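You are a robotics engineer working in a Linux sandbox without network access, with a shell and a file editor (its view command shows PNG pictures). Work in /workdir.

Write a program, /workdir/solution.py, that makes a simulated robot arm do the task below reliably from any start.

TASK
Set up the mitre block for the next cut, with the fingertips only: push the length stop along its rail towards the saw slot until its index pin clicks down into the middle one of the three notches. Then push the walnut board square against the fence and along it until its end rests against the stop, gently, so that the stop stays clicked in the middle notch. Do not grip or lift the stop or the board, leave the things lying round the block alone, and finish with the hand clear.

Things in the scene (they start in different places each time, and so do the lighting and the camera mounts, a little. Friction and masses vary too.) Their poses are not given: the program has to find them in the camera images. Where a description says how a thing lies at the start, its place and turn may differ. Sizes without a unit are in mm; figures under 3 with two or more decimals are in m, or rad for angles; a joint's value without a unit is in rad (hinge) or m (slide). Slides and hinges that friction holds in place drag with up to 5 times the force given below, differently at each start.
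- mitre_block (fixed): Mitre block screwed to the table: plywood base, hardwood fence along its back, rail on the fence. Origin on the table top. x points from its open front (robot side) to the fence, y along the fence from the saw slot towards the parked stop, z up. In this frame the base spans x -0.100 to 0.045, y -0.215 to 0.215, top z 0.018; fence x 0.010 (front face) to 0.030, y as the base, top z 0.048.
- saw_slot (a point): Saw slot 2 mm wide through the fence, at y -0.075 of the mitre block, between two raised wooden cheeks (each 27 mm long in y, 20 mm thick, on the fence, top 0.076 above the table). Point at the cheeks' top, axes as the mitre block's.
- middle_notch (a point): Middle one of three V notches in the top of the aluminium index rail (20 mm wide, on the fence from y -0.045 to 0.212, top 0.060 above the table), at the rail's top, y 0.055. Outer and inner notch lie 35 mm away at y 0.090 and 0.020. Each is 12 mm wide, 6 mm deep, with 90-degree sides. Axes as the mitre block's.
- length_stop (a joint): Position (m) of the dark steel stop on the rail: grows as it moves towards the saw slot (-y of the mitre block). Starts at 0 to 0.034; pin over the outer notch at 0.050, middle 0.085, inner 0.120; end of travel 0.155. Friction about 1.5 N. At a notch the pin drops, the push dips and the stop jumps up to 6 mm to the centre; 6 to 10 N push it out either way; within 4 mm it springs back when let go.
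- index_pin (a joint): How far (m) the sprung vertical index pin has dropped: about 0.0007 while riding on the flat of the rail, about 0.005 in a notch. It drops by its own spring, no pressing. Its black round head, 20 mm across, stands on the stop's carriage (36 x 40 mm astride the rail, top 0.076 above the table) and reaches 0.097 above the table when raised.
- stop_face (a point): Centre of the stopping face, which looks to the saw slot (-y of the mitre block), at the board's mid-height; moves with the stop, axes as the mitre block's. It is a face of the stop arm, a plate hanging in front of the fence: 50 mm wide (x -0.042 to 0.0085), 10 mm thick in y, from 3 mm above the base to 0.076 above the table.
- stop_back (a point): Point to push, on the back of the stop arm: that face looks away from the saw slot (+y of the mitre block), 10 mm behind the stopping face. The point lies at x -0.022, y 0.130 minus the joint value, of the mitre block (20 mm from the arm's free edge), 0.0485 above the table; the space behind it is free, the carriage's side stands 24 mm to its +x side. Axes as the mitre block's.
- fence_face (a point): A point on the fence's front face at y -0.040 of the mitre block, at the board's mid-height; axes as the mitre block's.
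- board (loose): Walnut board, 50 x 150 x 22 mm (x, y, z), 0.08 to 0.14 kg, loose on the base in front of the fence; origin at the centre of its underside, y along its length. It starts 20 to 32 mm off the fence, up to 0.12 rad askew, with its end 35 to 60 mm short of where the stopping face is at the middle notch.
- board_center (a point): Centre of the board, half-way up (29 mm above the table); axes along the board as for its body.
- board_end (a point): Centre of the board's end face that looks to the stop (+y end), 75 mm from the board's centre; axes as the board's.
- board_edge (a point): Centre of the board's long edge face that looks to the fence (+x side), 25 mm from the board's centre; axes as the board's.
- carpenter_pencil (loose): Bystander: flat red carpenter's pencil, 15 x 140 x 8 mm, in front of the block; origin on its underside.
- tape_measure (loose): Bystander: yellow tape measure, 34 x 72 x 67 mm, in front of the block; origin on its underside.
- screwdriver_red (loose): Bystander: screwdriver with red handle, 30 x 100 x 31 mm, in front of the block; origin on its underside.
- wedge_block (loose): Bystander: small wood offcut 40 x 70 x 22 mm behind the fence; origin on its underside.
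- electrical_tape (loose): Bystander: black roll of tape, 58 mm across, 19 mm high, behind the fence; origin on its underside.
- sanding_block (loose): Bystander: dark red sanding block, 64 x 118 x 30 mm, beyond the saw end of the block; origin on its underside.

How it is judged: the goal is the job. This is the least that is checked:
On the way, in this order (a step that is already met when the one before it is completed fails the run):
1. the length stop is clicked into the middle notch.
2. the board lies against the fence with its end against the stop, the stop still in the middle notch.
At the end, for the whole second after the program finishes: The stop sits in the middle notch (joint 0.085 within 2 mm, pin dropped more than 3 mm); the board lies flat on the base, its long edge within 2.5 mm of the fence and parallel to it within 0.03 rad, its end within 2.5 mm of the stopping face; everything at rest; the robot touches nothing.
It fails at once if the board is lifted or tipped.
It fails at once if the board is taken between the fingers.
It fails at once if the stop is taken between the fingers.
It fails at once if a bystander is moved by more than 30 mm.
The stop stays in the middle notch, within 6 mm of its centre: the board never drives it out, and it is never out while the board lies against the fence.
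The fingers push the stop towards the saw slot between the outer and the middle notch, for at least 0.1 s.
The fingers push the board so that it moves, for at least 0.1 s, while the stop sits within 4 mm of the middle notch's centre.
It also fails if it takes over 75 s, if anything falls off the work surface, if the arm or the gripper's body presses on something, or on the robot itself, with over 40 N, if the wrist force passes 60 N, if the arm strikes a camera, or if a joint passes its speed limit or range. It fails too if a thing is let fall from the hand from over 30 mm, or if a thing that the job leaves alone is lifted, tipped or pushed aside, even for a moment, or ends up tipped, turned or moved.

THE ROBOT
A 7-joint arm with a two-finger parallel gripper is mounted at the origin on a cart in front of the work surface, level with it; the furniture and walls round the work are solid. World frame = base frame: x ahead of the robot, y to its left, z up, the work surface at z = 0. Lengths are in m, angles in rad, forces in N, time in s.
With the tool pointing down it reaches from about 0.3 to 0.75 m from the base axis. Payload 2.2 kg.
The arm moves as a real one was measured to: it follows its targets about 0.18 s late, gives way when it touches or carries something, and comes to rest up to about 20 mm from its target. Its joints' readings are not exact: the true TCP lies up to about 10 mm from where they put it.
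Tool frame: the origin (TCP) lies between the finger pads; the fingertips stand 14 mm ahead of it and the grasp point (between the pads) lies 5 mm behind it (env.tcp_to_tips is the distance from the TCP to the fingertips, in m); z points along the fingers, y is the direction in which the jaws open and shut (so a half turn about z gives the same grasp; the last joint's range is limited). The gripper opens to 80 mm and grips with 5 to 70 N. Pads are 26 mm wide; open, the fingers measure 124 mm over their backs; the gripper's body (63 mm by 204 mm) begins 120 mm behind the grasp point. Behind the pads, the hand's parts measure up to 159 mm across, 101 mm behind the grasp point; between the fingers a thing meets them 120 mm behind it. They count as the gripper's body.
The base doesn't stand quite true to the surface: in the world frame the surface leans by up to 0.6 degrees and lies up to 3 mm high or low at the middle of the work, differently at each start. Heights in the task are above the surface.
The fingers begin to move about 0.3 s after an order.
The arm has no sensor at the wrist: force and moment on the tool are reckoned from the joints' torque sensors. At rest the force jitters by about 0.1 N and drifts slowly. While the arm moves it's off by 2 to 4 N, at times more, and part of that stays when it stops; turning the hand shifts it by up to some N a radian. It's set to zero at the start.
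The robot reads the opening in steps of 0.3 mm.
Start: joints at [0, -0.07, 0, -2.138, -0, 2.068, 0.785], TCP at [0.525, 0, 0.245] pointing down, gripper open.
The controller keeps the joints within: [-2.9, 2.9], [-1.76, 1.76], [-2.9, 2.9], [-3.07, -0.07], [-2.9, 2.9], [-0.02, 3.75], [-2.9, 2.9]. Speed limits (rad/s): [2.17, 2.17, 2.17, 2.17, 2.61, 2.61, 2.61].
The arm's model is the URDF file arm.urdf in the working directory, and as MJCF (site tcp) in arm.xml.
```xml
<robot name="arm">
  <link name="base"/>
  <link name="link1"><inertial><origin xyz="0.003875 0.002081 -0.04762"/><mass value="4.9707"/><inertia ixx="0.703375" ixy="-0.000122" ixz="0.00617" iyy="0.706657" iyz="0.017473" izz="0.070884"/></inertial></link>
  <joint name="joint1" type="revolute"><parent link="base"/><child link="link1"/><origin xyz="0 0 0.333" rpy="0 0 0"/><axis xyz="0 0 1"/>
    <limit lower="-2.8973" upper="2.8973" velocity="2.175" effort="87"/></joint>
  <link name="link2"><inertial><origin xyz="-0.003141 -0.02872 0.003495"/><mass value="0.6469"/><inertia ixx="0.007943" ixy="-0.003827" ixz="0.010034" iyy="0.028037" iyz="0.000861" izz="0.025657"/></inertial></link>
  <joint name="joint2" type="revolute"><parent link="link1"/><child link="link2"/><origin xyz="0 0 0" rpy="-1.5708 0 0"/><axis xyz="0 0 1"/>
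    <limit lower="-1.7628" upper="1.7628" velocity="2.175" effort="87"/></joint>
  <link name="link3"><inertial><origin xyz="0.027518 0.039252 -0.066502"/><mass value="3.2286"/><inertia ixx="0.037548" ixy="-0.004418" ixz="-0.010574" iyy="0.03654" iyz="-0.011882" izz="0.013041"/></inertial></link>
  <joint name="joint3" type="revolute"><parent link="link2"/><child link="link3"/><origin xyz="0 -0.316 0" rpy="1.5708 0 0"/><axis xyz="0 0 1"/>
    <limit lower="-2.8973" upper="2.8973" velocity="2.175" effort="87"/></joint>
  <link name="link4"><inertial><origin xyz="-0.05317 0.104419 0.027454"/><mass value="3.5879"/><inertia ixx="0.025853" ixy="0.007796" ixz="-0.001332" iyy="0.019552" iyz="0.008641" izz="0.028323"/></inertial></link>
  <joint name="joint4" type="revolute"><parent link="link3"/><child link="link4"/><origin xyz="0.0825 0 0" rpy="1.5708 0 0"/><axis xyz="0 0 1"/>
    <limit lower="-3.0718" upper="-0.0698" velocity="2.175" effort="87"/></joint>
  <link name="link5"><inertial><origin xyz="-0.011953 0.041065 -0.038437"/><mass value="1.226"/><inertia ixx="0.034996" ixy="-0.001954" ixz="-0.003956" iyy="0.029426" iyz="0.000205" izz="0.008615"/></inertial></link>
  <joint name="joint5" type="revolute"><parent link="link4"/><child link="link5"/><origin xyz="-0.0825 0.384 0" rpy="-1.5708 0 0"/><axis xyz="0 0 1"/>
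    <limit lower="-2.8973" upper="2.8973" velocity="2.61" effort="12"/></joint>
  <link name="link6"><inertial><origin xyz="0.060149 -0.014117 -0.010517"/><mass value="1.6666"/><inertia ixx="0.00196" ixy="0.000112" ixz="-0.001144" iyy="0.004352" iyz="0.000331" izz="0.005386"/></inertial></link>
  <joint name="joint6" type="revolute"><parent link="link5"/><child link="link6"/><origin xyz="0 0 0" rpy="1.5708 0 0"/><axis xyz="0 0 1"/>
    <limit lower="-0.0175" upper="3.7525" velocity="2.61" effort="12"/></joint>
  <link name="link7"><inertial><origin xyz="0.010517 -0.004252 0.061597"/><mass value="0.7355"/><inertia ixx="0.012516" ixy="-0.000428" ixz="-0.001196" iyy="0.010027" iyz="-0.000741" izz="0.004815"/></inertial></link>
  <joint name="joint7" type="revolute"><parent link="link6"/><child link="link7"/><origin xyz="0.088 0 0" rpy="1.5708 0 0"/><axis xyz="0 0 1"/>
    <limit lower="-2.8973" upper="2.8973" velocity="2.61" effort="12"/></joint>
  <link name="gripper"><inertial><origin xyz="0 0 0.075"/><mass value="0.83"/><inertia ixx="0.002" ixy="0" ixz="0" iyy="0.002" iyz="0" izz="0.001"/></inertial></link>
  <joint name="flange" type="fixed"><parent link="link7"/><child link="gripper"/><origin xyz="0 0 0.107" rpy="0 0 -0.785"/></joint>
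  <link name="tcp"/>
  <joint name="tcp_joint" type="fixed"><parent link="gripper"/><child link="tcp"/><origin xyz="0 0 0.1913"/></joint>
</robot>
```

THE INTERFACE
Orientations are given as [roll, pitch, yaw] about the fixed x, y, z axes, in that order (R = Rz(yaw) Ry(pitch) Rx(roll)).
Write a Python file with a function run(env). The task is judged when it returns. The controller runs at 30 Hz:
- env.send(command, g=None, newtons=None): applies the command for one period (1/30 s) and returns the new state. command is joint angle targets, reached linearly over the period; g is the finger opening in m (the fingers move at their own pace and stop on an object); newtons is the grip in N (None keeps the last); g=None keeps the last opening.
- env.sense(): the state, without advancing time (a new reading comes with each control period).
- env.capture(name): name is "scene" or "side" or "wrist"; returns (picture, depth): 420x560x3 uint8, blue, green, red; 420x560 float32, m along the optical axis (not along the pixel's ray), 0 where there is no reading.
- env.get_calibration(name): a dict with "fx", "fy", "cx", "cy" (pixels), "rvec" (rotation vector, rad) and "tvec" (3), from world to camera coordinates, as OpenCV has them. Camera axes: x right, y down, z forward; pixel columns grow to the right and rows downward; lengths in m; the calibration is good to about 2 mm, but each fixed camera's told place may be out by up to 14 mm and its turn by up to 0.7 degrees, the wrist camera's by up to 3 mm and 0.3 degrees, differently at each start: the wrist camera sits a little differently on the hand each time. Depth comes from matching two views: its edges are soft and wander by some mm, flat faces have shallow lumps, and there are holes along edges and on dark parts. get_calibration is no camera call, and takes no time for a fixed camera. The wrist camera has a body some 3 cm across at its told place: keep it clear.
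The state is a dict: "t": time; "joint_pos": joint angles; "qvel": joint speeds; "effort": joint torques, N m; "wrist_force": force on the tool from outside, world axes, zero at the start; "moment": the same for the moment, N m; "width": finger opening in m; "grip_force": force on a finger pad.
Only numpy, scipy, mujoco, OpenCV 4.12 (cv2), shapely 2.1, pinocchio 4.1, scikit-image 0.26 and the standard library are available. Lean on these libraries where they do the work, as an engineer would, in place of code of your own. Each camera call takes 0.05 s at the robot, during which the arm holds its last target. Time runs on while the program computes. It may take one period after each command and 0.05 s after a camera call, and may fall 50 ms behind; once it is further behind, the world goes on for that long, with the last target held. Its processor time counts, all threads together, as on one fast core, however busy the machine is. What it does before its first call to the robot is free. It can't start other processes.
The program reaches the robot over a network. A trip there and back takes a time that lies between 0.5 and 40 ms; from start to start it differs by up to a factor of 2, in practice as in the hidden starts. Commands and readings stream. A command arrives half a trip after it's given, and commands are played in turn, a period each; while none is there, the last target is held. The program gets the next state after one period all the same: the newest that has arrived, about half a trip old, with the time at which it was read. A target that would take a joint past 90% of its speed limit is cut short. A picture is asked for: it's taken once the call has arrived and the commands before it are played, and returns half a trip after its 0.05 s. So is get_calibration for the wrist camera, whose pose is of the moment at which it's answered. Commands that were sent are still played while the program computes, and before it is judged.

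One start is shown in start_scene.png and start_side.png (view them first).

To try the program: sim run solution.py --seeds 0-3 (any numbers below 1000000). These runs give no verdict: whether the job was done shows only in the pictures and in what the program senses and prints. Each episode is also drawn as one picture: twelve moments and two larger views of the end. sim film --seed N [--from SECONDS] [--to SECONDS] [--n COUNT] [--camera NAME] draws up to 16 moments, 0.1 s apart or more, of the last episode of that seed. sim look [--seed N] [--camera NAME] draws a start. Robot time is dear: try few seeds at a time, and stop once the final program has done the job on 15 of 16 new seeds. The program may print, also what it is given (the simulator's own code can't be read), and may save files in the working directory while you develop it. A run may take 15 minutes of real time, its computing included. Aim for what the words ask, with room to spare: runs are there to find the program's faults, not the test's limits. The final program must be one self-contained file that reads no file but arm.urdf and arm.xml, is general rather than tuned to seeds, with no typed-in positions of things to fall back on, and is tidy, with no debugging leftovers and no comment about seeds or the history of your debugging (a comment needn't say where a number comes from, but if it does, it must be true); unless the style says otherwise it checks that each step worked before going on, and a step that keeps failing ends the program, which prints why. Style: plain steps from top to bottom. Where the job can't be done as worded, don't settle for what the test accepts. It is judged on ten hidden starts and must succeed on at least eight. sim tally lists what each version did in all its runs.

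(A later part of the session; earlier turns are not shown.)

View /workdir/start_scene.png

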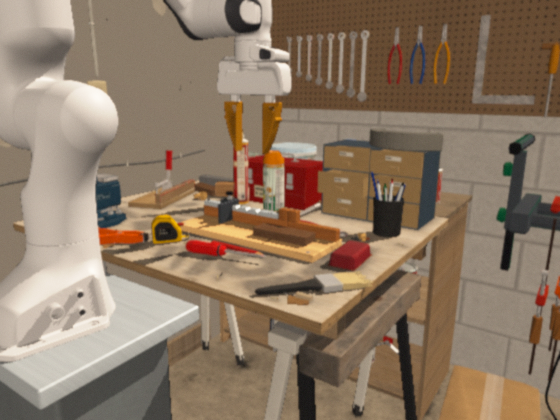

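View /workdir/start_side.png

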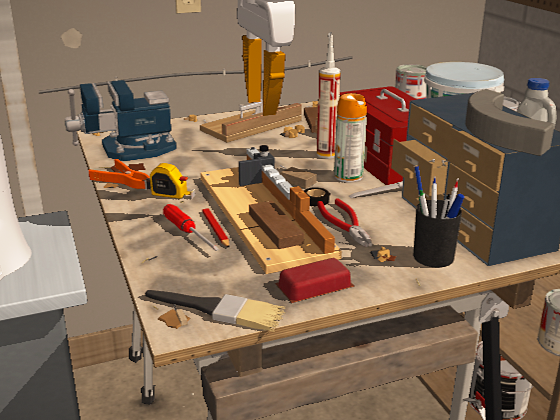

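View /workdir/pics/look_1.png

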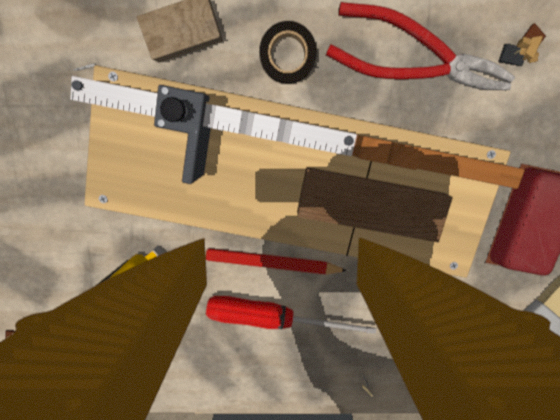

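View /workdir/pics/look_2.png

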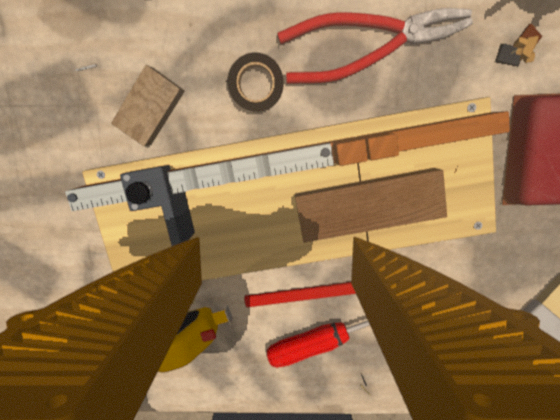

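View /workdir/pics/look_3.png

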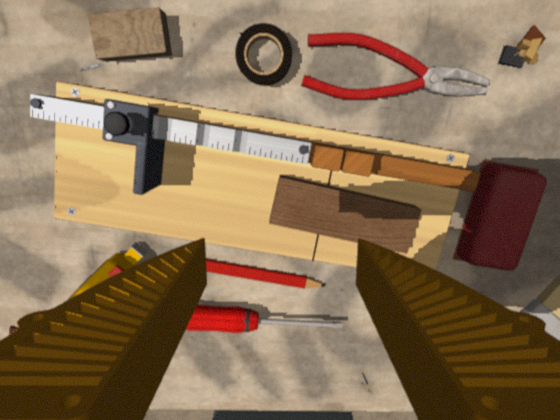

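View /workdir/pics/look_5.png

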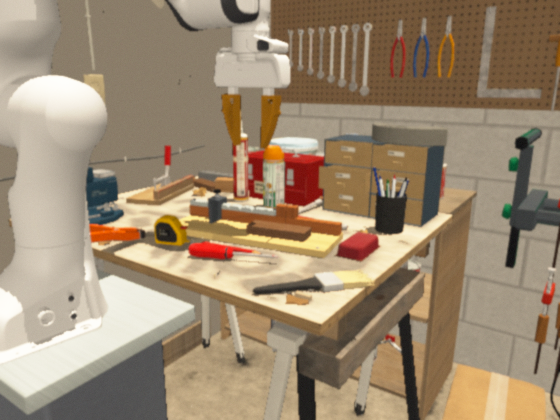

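```bash
cd /workdir; mkdir -p dev; cat > dev/probe.py <<'E'
import numpy as np, mujoco, pickle, time
from scipy.spatial.transform import Rotation as Rot
m=mujoco.MjModel.from_xml_path('arm.xml'); d=mujoco.MjData(m)
def fk(q):
    d.qpos[:]=q; mujoco.mj_kinematics(m,d); mujoco.mj_comPos(m,d)
    return d.site_xpos[0].copy(), d.site_xmat[0].reshape(3,3).copy()
def ik(p,R,q):
    q=q.copy()
    for _ in range(10):
        a,b=fk(q); J=np.zeros((6,7)); mujoco.mj_jacSite(m,d,J[:3],J[3:],0)
        q+=np.linalg.pinv(J)@np.r_[p-a,Rot.from_matrix(R@b.T).as_rotvec()]
    return q
def run(env):
    log=[];caps=[]
    s=env.sense(); print(s, env.tcp_to_tips); q=np.array(s['joint_pos']); p,R=fk(q); print(p,R)
    def cap(n):
        im,de=env.capture(n); caps.append(dict(n=n,im=im,de=de,cal=env.get_calibration(n),s=env.sense()))
    def go(p1,R1,T,hold=1.0):
        nonlocal p,R,q
        rv=Rot.from_matrix(R1@R.T).as_rotvec(); n=int(T*30)
        for i in range(n+int(hold*30)):
            u=min(1,(i+1)/n); u=u*u*(3-2*u)
            q=ik(p+(p1-p)*u,Rot.from_rotvec(rv*u).as_matrix()@R,q)
            s=env.send(q,g=0.0,newtons=20); log.append((q.copy(),s))
        p,R=p1,R1
    cap('wrist');cap('side');cap('scene')
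    R0=R.copy()
    go(p,R,1.0);cap('wrist')
    go(p+[-.04,0,-.03],R,1.0);cap('wrist')
    go(p+[0,0.08,-.07],R,1.5);cap('wrist');cap('side')
    go(p+[0,-0.04,0],R,3);cap('wrist')
    go(p+[0.03,0,0],R,3);cap('wrist')
    go(p+[-0.03,-0.12,0],R,2);cap('wrist')
    go(p+[0,0,.04],Rot.from_rotvec([0,0,1.57]).as_matrix()@R,2);cap('wrist');cap('side');cap('scene')
    pickle.dump((log,caps),open('dev/probe_%d.pkl'%(time.time()),'wb'))
E
sim run dev/probe.py --seeds 0; ls dev
```

```text
seed 0: ran (23.15 s)
  peaks (forces smoothed over 0.04 s; joint_speed as a share of its limit): {'wrist_N': 0.39, 'joint_speed': 0.45}
  printed:
    {'t': 0.0, 'joint_pos': array([-1.82123931e-06, -6.41148330e-02,  3.66028151e-06, -2.13758772e+00,
           -1.79356497e-07,  2.06793661e+00,  7.85003308e-01]), 'qvel': array([-0.00054701, -0.00028622, -0.0005079 , -0.00085156,  0.00012495,
            0.00101925,  0.00025701]), 'effort': array([ -0.16563731, -28.82635942,  -0.21644114,  23.11936932,
             0.55423026,   2.53109881,  -0.07844666]), 'wrist_force': array([0., 0., 0.]), 'moment': array([-0.00189183, -0.0012237 , -0.00284561]), 'grip_force': 0.0, 'width': 0.08058} 0.014
    [5.24675264e-01 4.89663992e-06 2.42147674e-01] [[ 9.99984675e-01 -9.39889674e-07 -5.53624757e-03]
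     [-9.01557475e-07 -1.00000000e+00  6.92635482e-06]
     [-5.53624757e-03 -6.92125743e-06 -9.99984675e-01]]
seed 0 drawn, picture: /workdir/pics/film_1_0.png
1 run
probe.py
probe_1799214537.pkl
```

```bash
cd /workdir; cat > dev/an.py <<'E'
import sys,glob,pickle,numpy as np,cv2
sys.path.insert(0,'dev')
from probe import *
np.set_printoptions(precision=4,suppress=True,linewidth=160)
log,caps=pickle.load(open(glob.glob('dev/probe_*.pkl')[0],'rb'))
ims=[]
for c in caps:
    cal=c['cal'];Rc=Rot.from_rotvec(np.ravel(cal['rvec'])).as_matrix();pc=-Rc.T@np.ravel(cal['tvec'])
    p,R=fk(c['s']['joint_pos'])
    print(c['n'],cal['fx'],cal['fy'],cal['cx'],cal['cy'],pc,p,R.T@(pc-p),Rot.from_matrix(R.T@Rc.T).as_rotvec(),c['s']['width'])
    de=c['de']; v,u=np.mgrid[:420,:560]
    P=np.dstack([(u-cal['cx'])/cal['fx']*de,(v-cal['cy'])/cal['fy']*de,de])@Rc+pc
    z=cv2.applyColorMap(np.clip((P[...,2]+.01)/.11*255,0,255).astype('u1'),cv2.COLORMAP_TURBO); z[de==0]=0
    ims.append(np.hstack([c['im'],z]))
cv2.imwrite('dev/a.png',np.vstack([ims[i] for i in (0,3,4,5)]))
cv2.imwrite('dev/b.png',np.vstack([ims[i] for i in (6,9,10,11)]))
for i,(q,s) in enumerate(log):
    if i%8==0:
        a,A=fk(q);b,B=fk(s['joint_pos']);print('%.2f'%s['t'],a,(b-a)*1000,(s['joint_pos']-q)*1000,s['wrist_force'].round(1))
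E
python dev/an.py
```

View /workdir/dev/a.png

View /workdir/dev/b.png

```text
wrist 368.8004047217958 368.8004047217958 280.6478264703342 212.97365696906598 [0.5931 0.     0.4132] [0.5247 0.     0.2421] [ 0.0675 -0.     -0.1715] [-0.1825 -0.1833  1.5635] 0.08058
side 690.2438896318504 690.2438896318504 270.13099078691675 195.58307186673716 [ 0.0727 -1.176   0.5944] [0.5247 0.     0.2421] [-0.4539  1.176  -0.3498] [1.1546 0.2025 0.3551] 0.08058
scene 463.9456676546675 463.9456676546675 266.6799417444492 207.95794929056729 [-0.3873 -0.7199  0.3725] [0.5247 0.     0.2421] [-0.9127  0.7199 -0.1254] [1.2282 0.5946 0.8317] 0.08058
wrist 368.8004047217958 368.8004047217958 280.6478264703342 212.97365696906598 [0.5935 0.     0.4102] [0.5242 0.     0.2394] [ 0.0675 -0.     -0.1715] [-0.1825 -0.1833  1.5635] 0.000316
wrist 368.8004047217958 368.8004047217958 280.6478264703342 212.97365696906598 [0.5587 0.     0.3765] [0.4856 0.     0.2074] [ 0.0675 -0.     -0.1715] [-0.1825 -0.1833  1.5635] 0.000316
wrist 368.8004047217958 368.8004047217958 280.6478264703342 212.97365696906598 [0.5543 0.0773 0.3101] [0.4824 0.075  0.1405] [ 0.0675 -0.     -0.1715] [-0.1825 -0.1833  1.5635] 0.000316
side 690.2438896318504 690.2438896318504 270.13099078691675 195.58307186673716 [ 0.0727 -1.176   0.5944] [0.4824 0.075  0.1405] [-0.4449  1.2453 -0.4358] [1.1629 0.2306 0.361 ] 0.000316
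wrist 368.8004047217958 368.8004047217958 280.6478264703342 212.97365696906598 [0.5567 0.0421 0.3078] [0.4841 0.0422 0.1384] [ 0.0675 -0.     -0.1715] [-0.1825 -0.1833  1.5635] 0.000316
wrist 368.8004047217958 368.8004047217958 280.6478264703342 212.97365696906598 [0.5778 0.0416 0.3093] [0.508  0.0424 0.1388] [ 0.0675 -0.     -0.1715] [-0.1825 -0.1833  1.5635] 0.000316
wrist 368.8004047217958 368.8004047217958 280.6478264703342 212.97365696906598 [ 0.5595 -0.0798  0.3055] [ 0.4874 -0.0782  0.1359] [ 0.0675 -0.     -0.1715] [-0.1825 -0.1833  1.5635] 0.000316
wrist 368.8004047217958 368.8004047217958 280.6478264703342 212.97365696906598 [ 0.4874 -0.0116  0.3435] [ 0.4872 -0.0791  0.172 ] [ 0.0675 -0.     -0.1715] [-0.1825 -0.1834  1.5635] 0.000316
side 690.2438896318504 690.2438896318504 270.13099078691675 195.58307186673716 [ 0.0727 -1.176   0.5944] [ 0.4872 -0.0791  0.172 ] [-1.1041 -0.3923 -0.4246] [0.7919 1.0895 1.706 ] 0.000316
scene 463.9456676546675 463.9456676546675 266.6799417444492 207.95794929056729 [-0.3873 -0.7199  0.3725] [ 0.4872 -0.0791  0.172 ] [-0.6565 -0.8617 -0.2052] [0.5688 1.5696 2.0795] 0.000316
0.30 [0.5247 0.     0.2421] [ 0.002  -0.0011  0.0006] [ 0.0045  0.0014 -0.0062  0.0022 -0.0011  0.004  -0.0038] [-0.1 -0.2 -0.1]
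0.57 [0.5247 0.     0.2421] [-0.249  -0.001  -1.4316] [ 0.0004  2.7289 -0.0034 -0.0013  0.0023  0.0046 -0.0009] [-0.3 -0.5 -0.8]
0.83 [0.5247 0.     0.2421] [-0.4758 -0.003  -2.7021] [-0.0012  5.1498 -0.0046 -0.0032 -0.0001  0.0012 -0.0052] [ 0.1  0.3 -0.3]
1.10 [0.5247 0.     0.2421] [-0.4737 -0.0021 -2.6989] [ 0.0014  5.1461 -0.0046 -0.0008 -0.0018  0.0037 -0.0046] [ 0.4  0.3 -0.4]
1.37 [0.5247 0.     0.2421] [-0.4725 -0.0002 -2.6987] [ 0.0025  5.1478 -0.0038  0.0011  0.0022  0.0056 -0.0008] [ 0.3  0.5 -0.2]
1.63 [0.5247 0.     0.2421] [-0.4744 -0.0004 -2.7018] [ 0.0012  5.1509 -0.002  -0.0019 -0.0002  0.0045 -0.0028] [ 0.4  0.2 -0.2]
1.90 [0.5247 0.     0.2421] [-0.4745  0.0003 -2.6999] [ 0.004   5.1484 -0.0026  0.0003 -0.0017  0.0001 -0.0023] [ 0.7  0.5 -0.4]
2.17 [0.5247 0.     0.2421] [-0.4723  0.0006 -2.7013] [ 0.0046  5.1518 -0.0036 -0.0009  0.0003  0.0103 -0.004 ] [ 0.6  0.4 -0.5]
2.55 [0.5217 0.     0.2399] [ 2.4873 -0.0014 -0.4793] [ 0.0028 11.8936 -0.0026 13.7491 -0.007  -7.0065 -0.0022] [ 0.6  0.4 -0.7]
2.82 [0.5087 0.     0.2301] [12.2893  0.0002  5.7172] [  0.0042  40.9946  -0.0032  65.5255  -0.001  -37.5217  -0.0034] [0.3 0.1 0.6]
3.08 [0.4933 0.     0.2186] [16.2124  0.0003  3.1373] [  0.0031  66.3008  -0.0025  90.1543   0.0005 -51.8703  -0.0061] [ 2.1  0.7 -0.8]
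3.35 [0.4848 0.     0.2122] [ 9.9498 -0.0007 -1.69  ] [  0.0033  54.9054  -0.0039  63.5328  -0.0014 -38.8759  -0.003 ] [-0.4 -0.1  0.1]
3.62 [0.4847 0.     0.2121] [ 1.477  -0.0015 -5.2056] [ -0.0006  33.2323  -0.0024  29.0512  -0.0001 -24.7501  -0.0026] [-0.9  0.6 -1.5]
3.88 [0.4847 0.     0.2121] [ 0.8847  0.0023 -4.7418] [  0.0068  29.7745  -0.0022  26.1298   0.0004 -23.802   -0.0028] [-0.5  0.3 -1.6]
4.15 [0.4847 0.     0.2121] [ 0.8973 -0.0009 -4.7439] [  0.0015  29.7748  -0.002   26.1137  -0.0031 -23.736   -0.0036] [-0.8  0.8 -1.5]
4.53 [0.4847 0.0001 0.212 ] [ 0.9001 -0.1173 -4.6414] [ -0.1012  29.6548  -0.1373  26.2624  -0.0246 -23.9971  -0.2239] [-0.7  0.7 -1.8]
4.80 [0.4847 0.0083 0.2049] [ 0.9341 -8.3083  1.962 ] [ -7.4509  20.6792  -9.438   34.3873  -1.742  -40.0996 -15.8165] [-0.8  0.6 -1.5]
5.07 [0.4847 0.0256 0.1897] [ -0.4828 -19.4629  10.6779] [-20.8473  -0.9102 -18.2458  33.7549  -4.7409 -56.1652 -47.6203] [-0.2 -1.3  0.2]
5.33 [0.4847 0.0466 0.1713] [ -2.4311 -21.7439  15.2634] [-22.7261 -21.1552 -19.6807  23.3066  -6.809  -61.4508 -55.4166] [-1.7  0.6 -1.5]
5.60 [0.4847 0.066  0.1544] [ -2.6168 -19.7794  13.2022] [-20.4967 -22.5988 -16.9983  16.127   -6.6283 -55.8093 -51.7542] [-1.8  0.6  0.2]
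5.87 [0.4847 0.0782 0.1437] [ -2.4754 -13.8486   7.3005] [-15.029  -11.9949 -10.4234  11.9119  -5.2125 -42.4106 -40.7398] [0.3 0.4 0.4]
6.13 [0.4847 0.08   0.1421] [-2.3575 -5.6533 -0.5337] [ -7.1821   6.0344  -2.1711  10.886   -4.9126 -25.4069 -24.9536] [-1.2  0.3 -1.8]
6.40 [0.4847 0.08   0.1421] [-2.3249 -5.029  -1.6536] [ -6.5954   8.686   -1.5905  10.8881  -4.9128 -23.2975 -23.7857] [ 0.  -0.1 -0.9]
6.67 [0.4847 0.08   0.1421] [-2.3151 -5.0278 -1.6528] [ -6.5988   8.69    -1.5889  10.8878  -4.9095 -23.2618 -23.7816] [-0.1  0.3 -0.8]
6.93 [0.4847 0.08   0.1421] [-2.3177 -5.0241 -1.6542] [ -6.5944   8.6905  -1.5849  10.8856  -4.9101 -23.2644 -23.7844] [-0.1  0.5 -0.8]
7.40 [0.4847 0.0795 0.1421] [-2.3149 -4.5161 -1.6517] [ -6.1013   8.914   -1.0605  11.1643  -4.9097 -23.3108 -22.7641] [-0.2  0.5 -1. ]
7.67 [0.4847 0.0774 0.1421] [-2.3157 -2.4223 -1.6527] [ -4.0679   9.8272   1.1054  12.2777  -4.8988 -23.5066 -18.5685] [-0.   0.7 -1.3]
7.93 [0.4847 0.074  0.1421] [-2.3147  0.9691 -1.6525] [ -0.7669  11.2569   4.6173  14.0245  -4.8646 -23.8131 -11.7642] [ 0.2  0.8 -1.3]
8.20 [0.4847 0.0696 0.1421] [-2.0288  3.4982 -1.6487] [  3.4807  13.0065   5.3197  16.1611  -4.785  -24.1838  -3.0181] [-0.2  1.1 -0.5]
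8.47 [0.4847 0.0646 0.1421] [-1.672   4.6507 -1.8128] [  6.1123  14.8737   4.8301  18.03    -4.6553 -24.5797   6.9914] [-0.9  1.  -0.1]
8.73 [0.4847 0.0593 0.1421] [-1.5525  5.4145 -2.2166] [  6.8441  16.7036   5.5421  19.2722  -4.4707 -24.9656  17.5827] [-0.3  1.7 -0.7]
9.00 [0.4847 0.0541 0.1421] [-1.3505  5.9436 -2.6045] [  7.3836  18.3695   5.9543  20.2746  -4.2455 -24.9198  25.9819] [-1.6  0.8 -0.1]
9.27 [0.4847 0.0492 0.1421] [-1.081   5.6461 -2.9637] [  7.0078  19.7756   5.5867  21.0017  -4.0014 -24.678   26.09  ] [-1.4  1.5  1.1]
9.53 [0.4847 0.0451 0.1421] [-0.8546  5.1048 -3.2604] [  6.3944  20.8738   4.9796  21.5238  -3.765  -24.4623  24.8871] [ 0.2  0.8 -1.5]
9.80 [0.4847 0.0419 0.1421] [-0.689   4.3619 -3.4873] [  5.618   21.6271   4.1506  21.8167  -3.575  -24.2759  23.2268] [-0.6 -0.1 -0.6]
10.07 [0.4847 0.0402 0.1421] [-0.5777  3.3309 -3.6376] [  4.5612  22.0205   3.0407  21.8813  -3.4672 -24.1274  21.0715] [-1.2  0.1  0.3]
10.33 [0.4847 0.04   0.1421] [-0.53    2.2852 -3.7079] [  3.5087  22.0753   1.9288  21.7539  -3.4535 -24.0296  18.9628] [-0.3  0.6  0.2]
10.60 [0.4847 0.04   0.1421] [-0.53    2.2213 -3.7136] [  3.4482  22.0734   1.859   21.7355  -3.4569 -24.0181  18.8357] [-0.2  0.9  0.6]
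10.87 [0.4847 0.04   0.1421] [-0.5312  2.2205 -3.7155] [  3.4449  22.0741   1.86    21.731   -3.455  -24.0141  18.8337] [-0.3  0.8  0.4]
11.13 [0.4847 0.04   0.1421] [-0.5327  2.22   -3.7178] [  3.4469  22.0761   1.8576  21.727   -3.4559 -24.0112  18.8309] [-0.3  0.5  0.2]
11.52 [0.4851 0.04   0.1421] [-0.9108  2.2205 -3.7153] [  3.4817  21.0239   1.8871  20.4613  -3.3828 -23.7831  18.8476] [-0.5  0.8  0.3]
11.78 [0.4866 0.04   0.1421] [-2.3534  2.2332 -3.6819] [  3.6258  16.7139   2.0084  15.246   -3.0885 -22.4446  18.8901] [-0.   0.8  0.2]
12.05 [0.4892 0.04   0.1421] [-4.5657  2.2243 -3.5933] [  3.8388   9.7298   2.1361   6.7615  -2.6141 -19.8238  18.9037] [-0.2  0.5 -0.5]
12.32 [0.4925 0.04   0.1421] [-7.329   2.0501 -3.4618] [  3.8924   0.7774   2.1625  -4.1815  -2.015  -16.1777  18.6797] [-0.6  1.4 -0.7]
12.58 [0.4962 0.04   0.1421] [-10.4476   1.8393  -3.2931] [  3.9083  -9.449    2.1953 -16.7546  -1.3427 -11.7961  18.4042] [-0.2  1.6 -0.5]
12.85 [0.5002 0.04   0.1421] [-12.2277   1.7874  -2.3219] [  3.9433 -17.9677   2.2342 -25.1371  -0.6468  -9.0004  18.1595] [-0.5  1.4 -0.4]
13.12 [0.5041 0.04   0.1421] [-11.9726   1.9023  -2.2765] [  3.892  -18.649    2.1866 -26.5099   0.0343  -6.3068  17.8048] [-0.9  0.6 -0.1]
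13.38 [0.5078 0.04   0.1421] [-11.2575   2.0278  -2.6324] [  3.7969 -16.9977   2.1102 -26.0314   0.6515  -3.7258  17.4412] [-2.9 -0.2 -0.7]
13.65 [0.5109 0.04   0.1421] [-10.3423   2.1678  -2.7937] [  3.7325 -15.3321   2.0459 -24.9617   1.1667  -1.4547  17.1401] [-2.8 -0.8 -1.5]
13.92 [0.5132 0.04   0.1421] [-9.2774  2.2796 -2.949 ] [  3.6567 -13.1185   1.9628 -23.0622   1.5546   0.2758  16.8782] [-2.6  0.7 -0.4]
14.18 [0.5145 0.04   0.1421] [-8.0565  2.3659 -3.1143] [  3.5783 -10.191    1.8756 -20.1212   1.7594   1.2438  16.6817] [-2.4  0.9  0. ]
14.45 [0.5147 0.04   0.1421] [-6.8982  2.4198 -3.2622] [  3.5086  -7.1005   1.8008 -16.7379   1.7869   1.3775  16.5717] [-2.7  0.2 -0.2]
14.72 [0.5147 0.04   0.1421] [-6.6884  2.4351 -3.3151] [  3.5001  -6.4564   1.7936 -16.0792   1.7901   1.3812  16.5618] [-2.7  0.1 -0.3]
14.98 [0.5147 0.04   0.1421] [-6.6826  2.4357 -3.3096] [  3.5013  -6.4573   1.7938 -16.0669   1.7862   1.379   16.5628] [-2.8  0.2 -0.5]
15.25 [0.5147 0.04   0.1421] [-6.6849  2.4361 -3.3126] [  3.4998  -6.4535   1.7969 -16.0691   1.7845   1.3777  16.5638] [-2.7  0.1 -0.2]
15.63 [0.5138 0.0366 0.1421] [-5.838   5.7349 -3.3103] [  6.7868  -3.5126   4.7694 -12.3062   1.5085   0.5548  22.9477] [-2.3  0.3 -0.6]
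15.90 [0.5105 0.0235 0.1421] [-2.1546 13.9912 -3.3133] [15.2083  7.4893 11.9827  1.6936  0.6553 -2.4554 38.2802] [-2.   2.7 -0.9]
16.17 [0.5055 0.0034 0.1421] [ 3.7508 18.5274 -3.3228] [19.4794 22.4929 16.5181 20.6289  0.0879 -6.393  47.2812] [-0.4  2.1 -1.5]
16.43 [ 0.4997 -0.02    0.1421] [ 7.9536 20.2193 -5.0689] [ 21.2423  37.3682  19.0238  35.0347   0.4002 -10.108   51.3873] [ 0.1  1.5 -0.7]
16.70 [ 0.4938 -0.0434  0.1421] [ 8.7906 19.368  -7.3814] [ 20.6996  45.5464  19.1456  39.6024   1.55   -12.9546  50.4524] [-1.7  2.5 -1. ]
16.97 [ 0.4888 -0.0634  0.1421] [ 7.7281 16.1923 -6.8533] [ 17.5884  41.4073  16.5191  35.8852   2.9937 -14.7426  44.2557] [-1.3  0.4 -1.3]
17.23 [ 0.4855 -0.0766  0.1421] [ 5.6888 10.7768 -6.3447] [ 11.9717  36.2172  11.0463  30.8586   4.0729 -15.6191  33.0287] [-0.7  0.6 -0.5]
17.50 [ 0.4847 -0.08    0.1421] [ 3.3799  3.3007 -6.2601] [  4.1824  33.0849   3.1741  27.297    4.3509 -15.8042  17.7319] [-1.3 -1.8 -2.1]
17.77 [ 0.4847 -0.08    0.1421] [ 2.7878  1.7554 -6.2449] [  2.525   32.2245   1.5285  26.3017   4.3569 -15.808   14.5923] [-2.1  0.2 -3.5]
18.03 [ 0.4847 -0.08    0.1421] [ 2.7747  1.7591 -6.2546] [  2.5282  32.2192   1.5275  26.2708   4.3596 -15.8036  14.5914] [-1.6  0.1 -3. ]
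18.30 [ 0.4847 -0.08    0.1421] [ 2.7754  1.7572 -6.2535] [  2.5251  32.2195   1.5284  26.2743   4.3555 -15.8063  14.5936] [-1.3  0.  -3.1]
18.68 [ 0.4847 -0.08    0.1427] [ 2.7732  1.7552 -6.7661] [  2.2034  33.1243   1.7919  25.836    4.6115 -14.49    34.3   ] [-1.7  0.1 -2.9]
18.95 [ 0.4847 -0.08    0.1463] [ 3.009   1.7375 -9.8285] [ -0.3262  38.3731   3.9522  22.7264   6.4039  -5.1539 129.4062] [ 0.4 -0.4 -2.3]
19.22 [ 0.4847 -0.08    0.1525] [  4.3537   1.5703 -12.5971] [ -5.5948  42.2907   8.4784  17.4471   9.4168  10.4015 206.221 ] [-1.4  2.5 -0.8]
19.48 [ 0.4847 -0.08    0.1602] [  6.4786   0.5633 -14.3386] [-13.7065  43.6688  14.1861  10.9546  12.9823  29.0272 247.2689] [-3.9  1.1 -1. ]
19.75 [ 0.4847 -0.08    0.1681] [  6.6216  -0.4735 -15.4373] [-23.8659  42.0505  21.2075   4.0904  16.4782  39.6303 252.4095] [-5.7  0.2 -2.1]
20.02 [ 0.4847 -0.08    0.1751] [  5.0454  -0.4037 -15.075 ] [-26.8329  36.1244  23.0894  -2.2387  18.0417  40.492  224.0964] [-7.1 -0.8 -3. ]
20.28 [ 0.4847 -0.08    0.1802] [  3.6918   0.2384 -13.79  ] [-24.5633  29.1276  21.5811  -6.9859  17.3251  38.8767 162.1429] [-8.5 -4.5 -2. ]
20.55 [ 0.4847 -0.08    0.1821] [  2.7372   0.5542 -11.5087] [-20.2359  22.0253  17.8151  -8.8609  15.5574  34.4961  64.5682] [-6.5 -5.  -2.4]
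20.82 [ 0.4847 -0.08    0.1821] [  2.5067   0.8014 -10.118 ] [-17.4213  18.6849  16.0104  -8.8612  13.3771  31.7982  12.2543] [-8.  -4.2 -1.1]
21.08 [ 0.4847 -0.08    0.1821] [  2.5038   0.9212 -10.1247] [-16.8749  18.685   16.0107  -8.8597  12.4821  31.7183   8.9369] [-8.3 -4.5 -1.6]
21.35 [ 0.4847 -0.08    0.1821] [  2.5031   0.9063 -10.1236] [-16.874   18.6855  16.0086  -8.857   12.3985  31.7197   8.6806] [-8.4 -4.4 -1.4]
```

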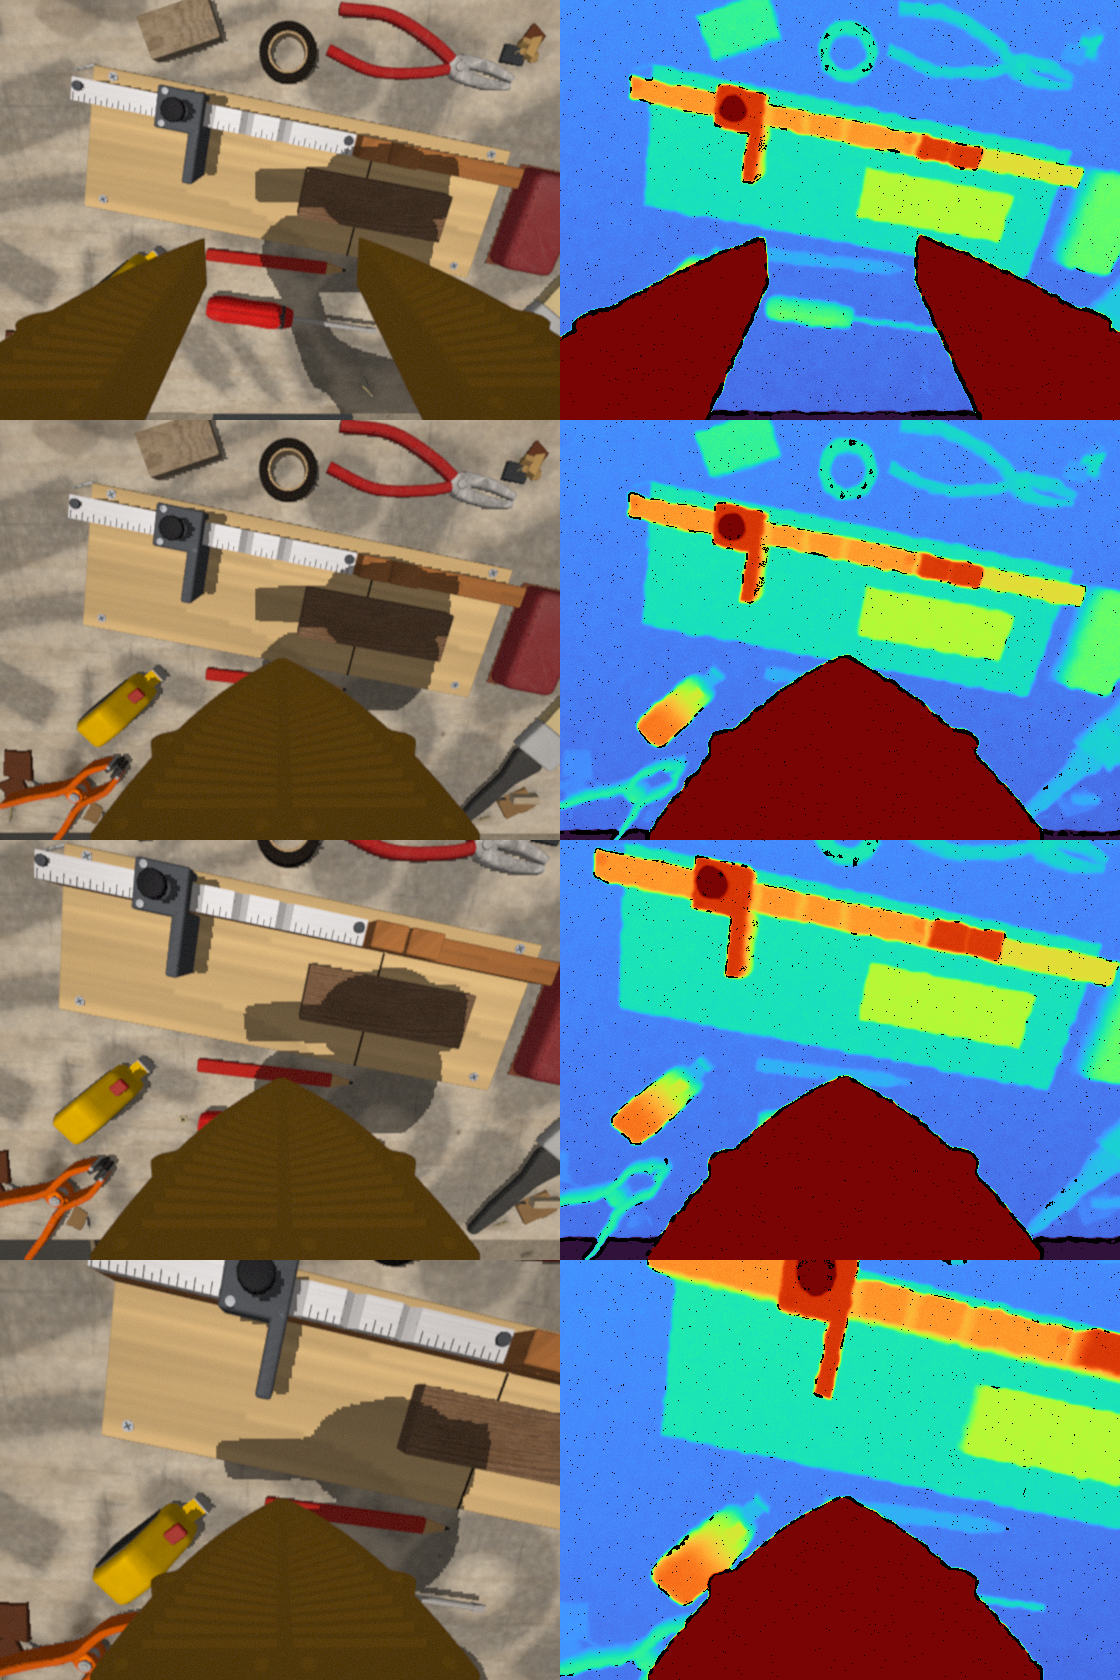

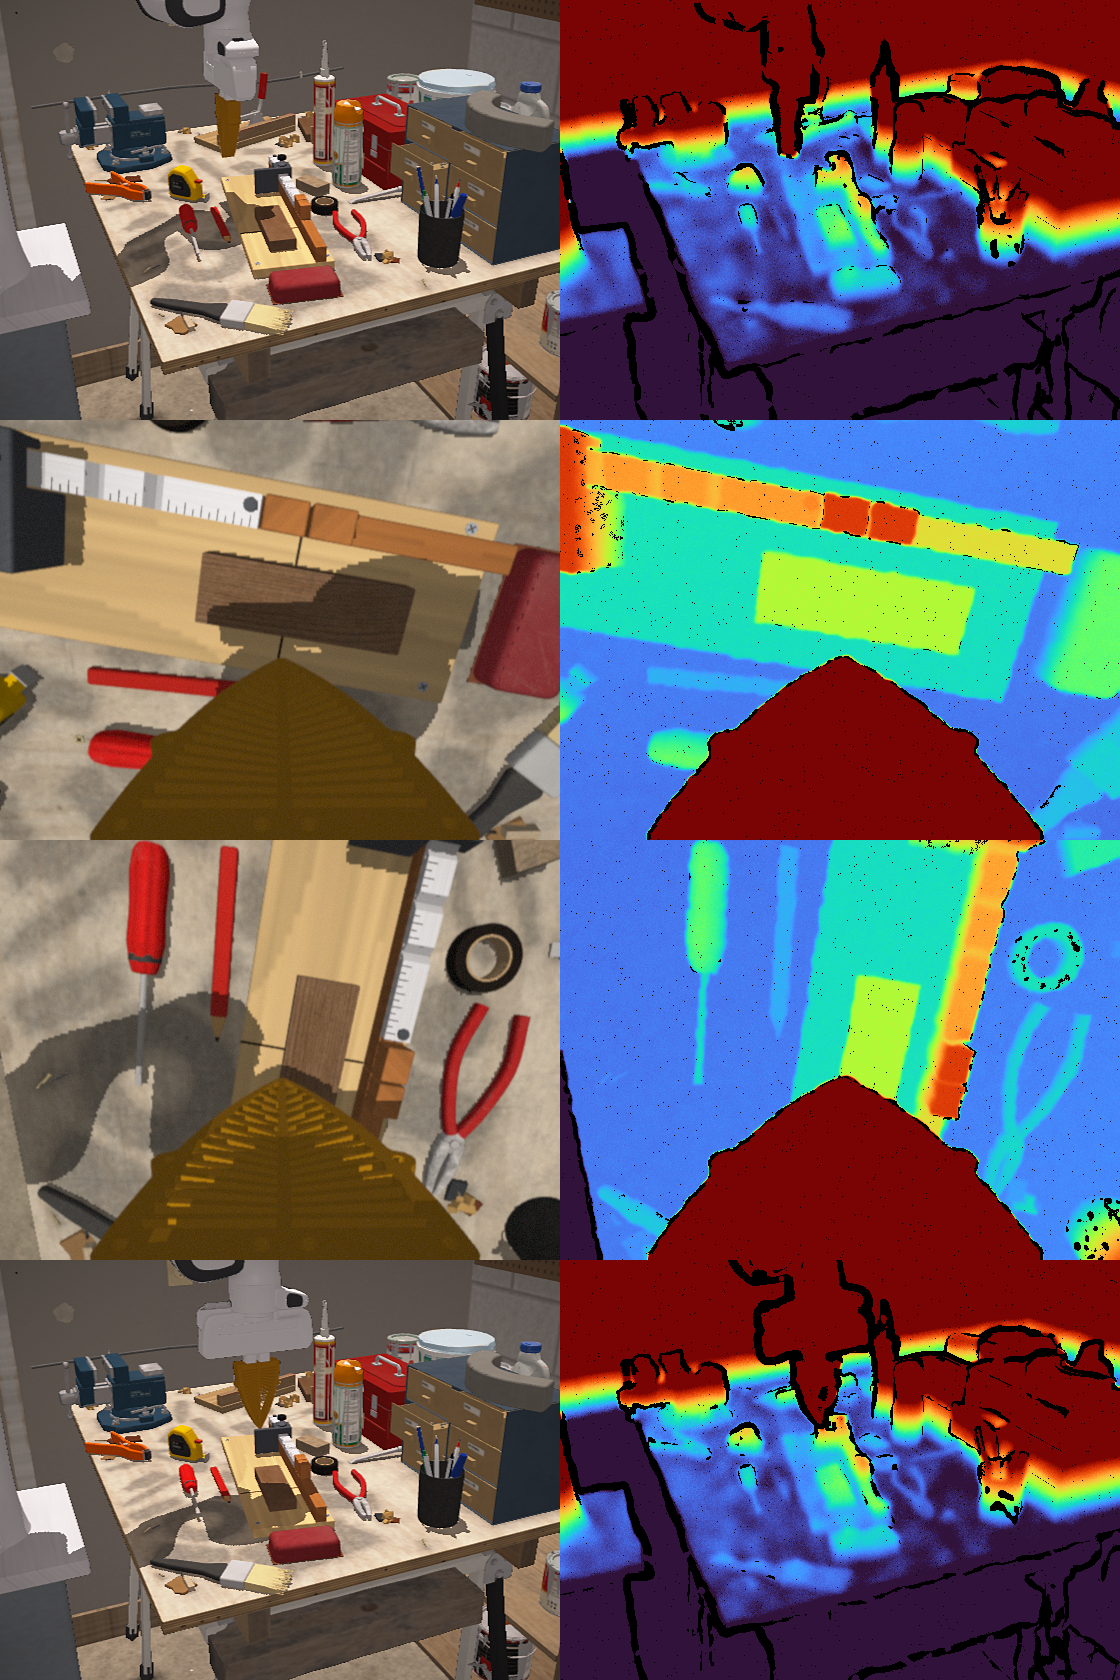

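```bash
cd /workdir; cat > dev/an2.py <<'E'
import sys,glob,pickle,numpy as np,cv2
sys.path.insert(0,'dev')
from probe import *
np.set_printoptions(precision=4,suppress=True,linewidth=160)
log,caps=pickle.load(open(glob.glob('dev/probe_*.pkl')[0],'rb'))
def cloud(c):
    cal=c['cal'];Rc=Rot.from_rotvec(np.ravel(cal['rvec'])).as_matrix();pc=-Rc.T@np.ravel(cal['tvec'])
    de=c['de']; v,u=np.mgrid[:420,:560]
    return (np.dstack([(u-cal['cx'])/cal['fx']*de,(v-cal['cy'])/cal['fy']*de,de])@Rc+pc)[de>0],c['im'][de>0]
ims=[]
for i in (0,3):
    c=caps[i];P,col=cloud(c);p,R=fk(c['s']['joint_pos']);T=(P-p)@R*1000
    print(i)
    for z in range(-100,24,4):
        S=T[(T[:,2]>z)&(T[:,2]<z+2)&(abs(T[:,0])<40)]
        if len(S):
            S2=S[S[:,1]>0]
            print(z,len(S),'x',np.percentile(S[:,0],[1,50,99]).round(1),'y',np.percentile(S[:,1],[0,100]).round(1),S2[:,1].min().round(1) if len(S2) else '')
    S=T[T[:,2]<30]
    for a in (0,1):
        im=np.zeros((600,700,3),'u1'); u=(S[:,a]*4+350).astype(int);v=(S[:,2]*4+480).astype(int);k=(u>=0)&(u<700)&(v>=0)&(v<600); im[v[k],u[k]]=255
        im[480,:]=(0,0,255);im[480+56,:]=(0,255,0);im[:,350]=(0,0,255);ims.append(im)
cv2.imwrite('dev/a.png',np.vstack([np.hstack(ims[:2]),np.hstack(ims[2:])]))
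for i,c in enumerate(caps):
    if c['n']!='wrist':continue
    P,_=cloud(c)
    S=P[abs(P[:,2])<.008]
    for t in (.004,.002,.002):
        w=np.linalg.lstsq(np.c_[S[:,:2]-[.55,0],np.ones(len(S))],S[:,2],rcond=None)[0]
        h=P[:,2]-np.c_[P[:,:2]-[.55,0],np.ones(len(P))]@w; S=P[abs(h)<t]
    print(i,w,h[abs(h)<.002].std(),[round(np.median(h[abs(h-z)<.003]),4) for z in (.018,.04,.048,.06,.076,.097)])
    B=P[(abs(h-.04)<.002)&(abs(P[:,0]-.55)<.05)&(P[:,1]<0.01)&(P[:,1]>-.19)]
    g=np.zeros((1000,1000),'u1');g[(B[:,1]*1000+500).astype(int),(B[:,0]*1000).astype(int)]=1
    g=cv2.morphologyEx(cv2.morphologyEx(g,cv2.MORPH_CLOSE,np.ones((3,3))),cv2.MORPH_OPEN,np.ones((7,7)))
    cs=cv2.findContours(g,0,1)[0]
    if cs:print('   ',cv2.minAreaRect(max(cs,key=cv2.contourArea)))
E
python dev/an2.py
```

View /workdir/dev/a.png

```text
0
-100 883 x [ 1.1  9.4 11. ] y [-64.5  63. ] 40.2
-96 1194 x [-2.4  9.8 11. ] y [-67.4  66.3] 39.9
-92 2089 x [-5.6  9.6 11.3] y [-70.7  69.9] 40.0
-88 1576 x [-9.7  9.4 11.1] y [-73.4  72.1] 40.1
-84 1473 x [-12.8   9.5  11.2] y [-75.8  75.1] 40.2
-80 1660 x [-13.2   9.5  11.1] y [-79.3  77.6] 39.8
-76 1312 x [-14.1   9.5  11.1] y [-81.3  80.9] 39.9
-72 1142 x [-16.4   9.4  10.9] y [-80.7  84.2] 40.0
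-68 1240 x [-15.    9.6  11.2] y [-83.5  83.7] 40.0
-64 900 x [-19.3   9.3  11. ] y [-84.3  91. ] 39.8
-60 837 x [-15.2   9.4  11.2] y [-89.1  83.9] 40.1
-56 718 x [-17.    9.2  11. ] y [-86.9  93.7] 40.1
-52 615 x [-16.9   9.   11.1] y [-88.1  97.1] 40.0
-48 605 x [-16.9   8.9  11. ] y [-89.3 104. ] 40.1
-44 498 x [-13.5   8.8  10.9] y [-87.2  91.1] 40.0
-40 460 x [-15.5   8.3  10.8] y [-112.4   91.1] 39.9
-36 432 x [-19.5   7.7  10.6] y [-109.2  113.7] 39.8
-32 354 x [-18.3   8.   10.8] y [-111.   117.5] 39.8
-28 344 x [-16.9   7.8  10.6] y [-81.4  90.9] 39.4
-24 269 x [-23.5   7.1  10.6] y [-76.8 104.6] 39.7
-20 268 x [-22.8   8.   10.7] y [-92.1  69.6] 39.9
-16 233 x [-20.9   6.6  10.7] y [-87.7  91.9] 40.0
-12 270 x [-32.    7.6  10.6] y [-91.4 134.5] 40.1
-8 157 x [-17.8   7.1  10.6] y [-63.9  69.4] 39.8
-4 192 x [-15.7   7.1  10.5] y [-93.6  58.4] 39.9
0 113 x [-17.5   3.6  10.6] y [-60.4  76.5] 39.9
4 103 x [-13.8   5.1  10.7] y [-81.6  88. ] 39.9
8 45 x [-31.2  -0.8  10.5] y [-78.1  81.5] 40.3
12 44 x [-22.8   1.4   9.7] y [-56.1  84.7] 40.9
16 20 x [-31.4  -5.6   7.1] y [-66.6  70.5] 41.7
20 3 x [-24.6  -9.7   6.4] y [42.8 46.4] 42.8
3
-100 1033 x [ 7.8  9.8 11.4] y [-44.4  45.2] 0.2
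-96 1225 x [ 5.6 10.1 11.2] y [-46.7  48. ] 0.2
-92 2170 x [ 7.7  9.9 11.2] y [-44.5  51.6] 0.2
-88 1412 x [ 7.2 10.  11.2] y [-51.1  46.9] 0.2
-84 1010 x [ 4.5 10.1 11.2] y [-42.4  50.4] 0.3
-80 1207 x [ 7.8 10.  11.2] y [-55.5  57.9] 0.3
-76 1009 x [ 1.7 10.  11.2] y [-59.5  59.1] 0.3
-72 870 x [ 7.1 10.1 11.2] y [-61.8  47.3] 0.3
-68 834 x [ 7.9 10.  11.1] y [-63.9  41.8] 0.3
-64 623 x [ 3.8  9.9 10.9] y [-42.8  57.6] 0.3
-60 560 x [ 5.8 10.  11. ] y [-54.3  56.1] 0.3
-56 487 x [-0.2  9.9 11.1] y [-62.6  62.3] 0.3
-52 392 x [ 2.1  9.9 11.2] y [-51.   64.9] 0.4
-48 409 x [ 7.4  9.7 11.1] y [-36.9  50.2] 0.0
-44 287 x [ 0.7  9.8 11.1] y [-54.4  57.9] 0.0
-40 330 x [ 3.8  9.6 11. ] y [-50.9  53.4] 0.0
-36 243 x [-5.1  9.6 11.1] y [-43.3  54.6] 0.0
-32 212 x [ 3.7  9.5 11.1] y [-36.8  32.9] 0.0
-28 209 x [ 3.7  9.4 11.1] y [-25.4  40.9] 0.0
-24 150 x [-10.4   9.3  10.8] y [-63.1  48.9] 0.0
-20 185 x [ 0.2  9.3 10.6] y [-38.8  38.7] 0.0
-16 117 x [-5.3  9.4 10.9] y [-24.5  41.9] 0.0
-12 115 x [ 1.7  9.3 10.9] y [-28.4  29. ] 0.0
-8 91 x [-0.4  9.3 10.8] y [-23.7  66.9] 0.0
-4 97 x [ 7.1  9.5 11. ] y [-17.8  16.4] 0.0
0 38 x [-8.3  9.9 11.2] y [-26.3  42.8] 0.0
4 46 x [-4.4  9.4 11.1] y [-26.1  32.8] 0.0
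8 20 x [-15.8  10.2  10.8] y [-15.  47.] 0.0
12 8 x [-4.7  7.6  9.6] y [-26.2  13.8] 3.7
16 10 x [0.3 5.4 8.7] y [-17.2  16.1] 0.0
20 4 x [-23.6   0.5   7.7] y [-49.8   1.7] 1.7
0 [0.0109 0.0006 0.0079] 0.0008079987898240144 [np.float64(0.0182), np.float64(0.0403), np.float64(0.0482), np.float64(0.0602), np.float64(0.0763), np.float64(0.0974)]
    ((523.0, 405.0), (152.0, 46.0), 90.0)
3 [0.0106 0.0007 0.0079] 0.000813411404100471 [np.float64(0.0182), np.float64(0.0403), np.float64(0.0482), np.float64(0.0602), np.float64(0.0763), np.float64(0.0971)]
    ((523.5, 403.5), (151.0, 47.0), 90.0)
4 [0.0106 0.0011 0.0082] 0.0007882781146916331 [np.float64(0.0182), np.float64(0.0403), np.float64(0.0482), np.float64(0.0603), np.float64(0.0763), np.float64(0.0972)]
    ((518.2705078125, 404.97540283203125), (150.28932189941406, 48.165016174316406), 84.80557250976562)
5 [0.0117 0.0039 0.0084] 0.0007242772982485647 [np.float64(0.0183), np.float64(0.0403), np.float64(0.0476), np.float64(0.0603), np.float64(0.0764), np.float64(0.0974)]
    ((523.5, 428.0), (110.0, 47.0), 90.0)
7 [0.0113 0.0032 0.0084] 0.0007195428348900718 [np.float64(0.0183), np.float64(0.0403), np.float64(0.0478), np.float64(0.0603), np.float64(0.0764), np.float64(0.0974)]
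    ((524.0, 412.0), (140.0, 48.0), 90.0)
8 [0.0116 0.0032 0.0083] 0.0007273618558950543 [np.float64(0.0183), np.float64(0.0403), np.float64(0.0478), np.float64(0.0603), np.float64(0.0764), np.float64(0.0974)]
    ((524.0, 410.5), (145.0, 48.0), 90.0)
9 [0.0093 0.0009 0.0078] 0.0007327983994485272 [np.float64(0.0182), np.float64(0.0403), np.float64(0.0483), np.float64(0.0603), np.float64(0.0763), np.float64(0.0956)]
    ((523.0, 405.0), (152.0, 46.0), 90.0)
10 [ 0.0049 -0.0039  0.0071] 0.0007565718638093749 [np.float64(0.0183), np.float64(0.0403), np.float64(0.0481), np.float64(0.0601), np.float64(0.0763), np.float64(0.0957)]
    ((517.916015625, 429.2879943847656), (94.80929565429688, 49.28294372558594), 79.69515228271484)
```

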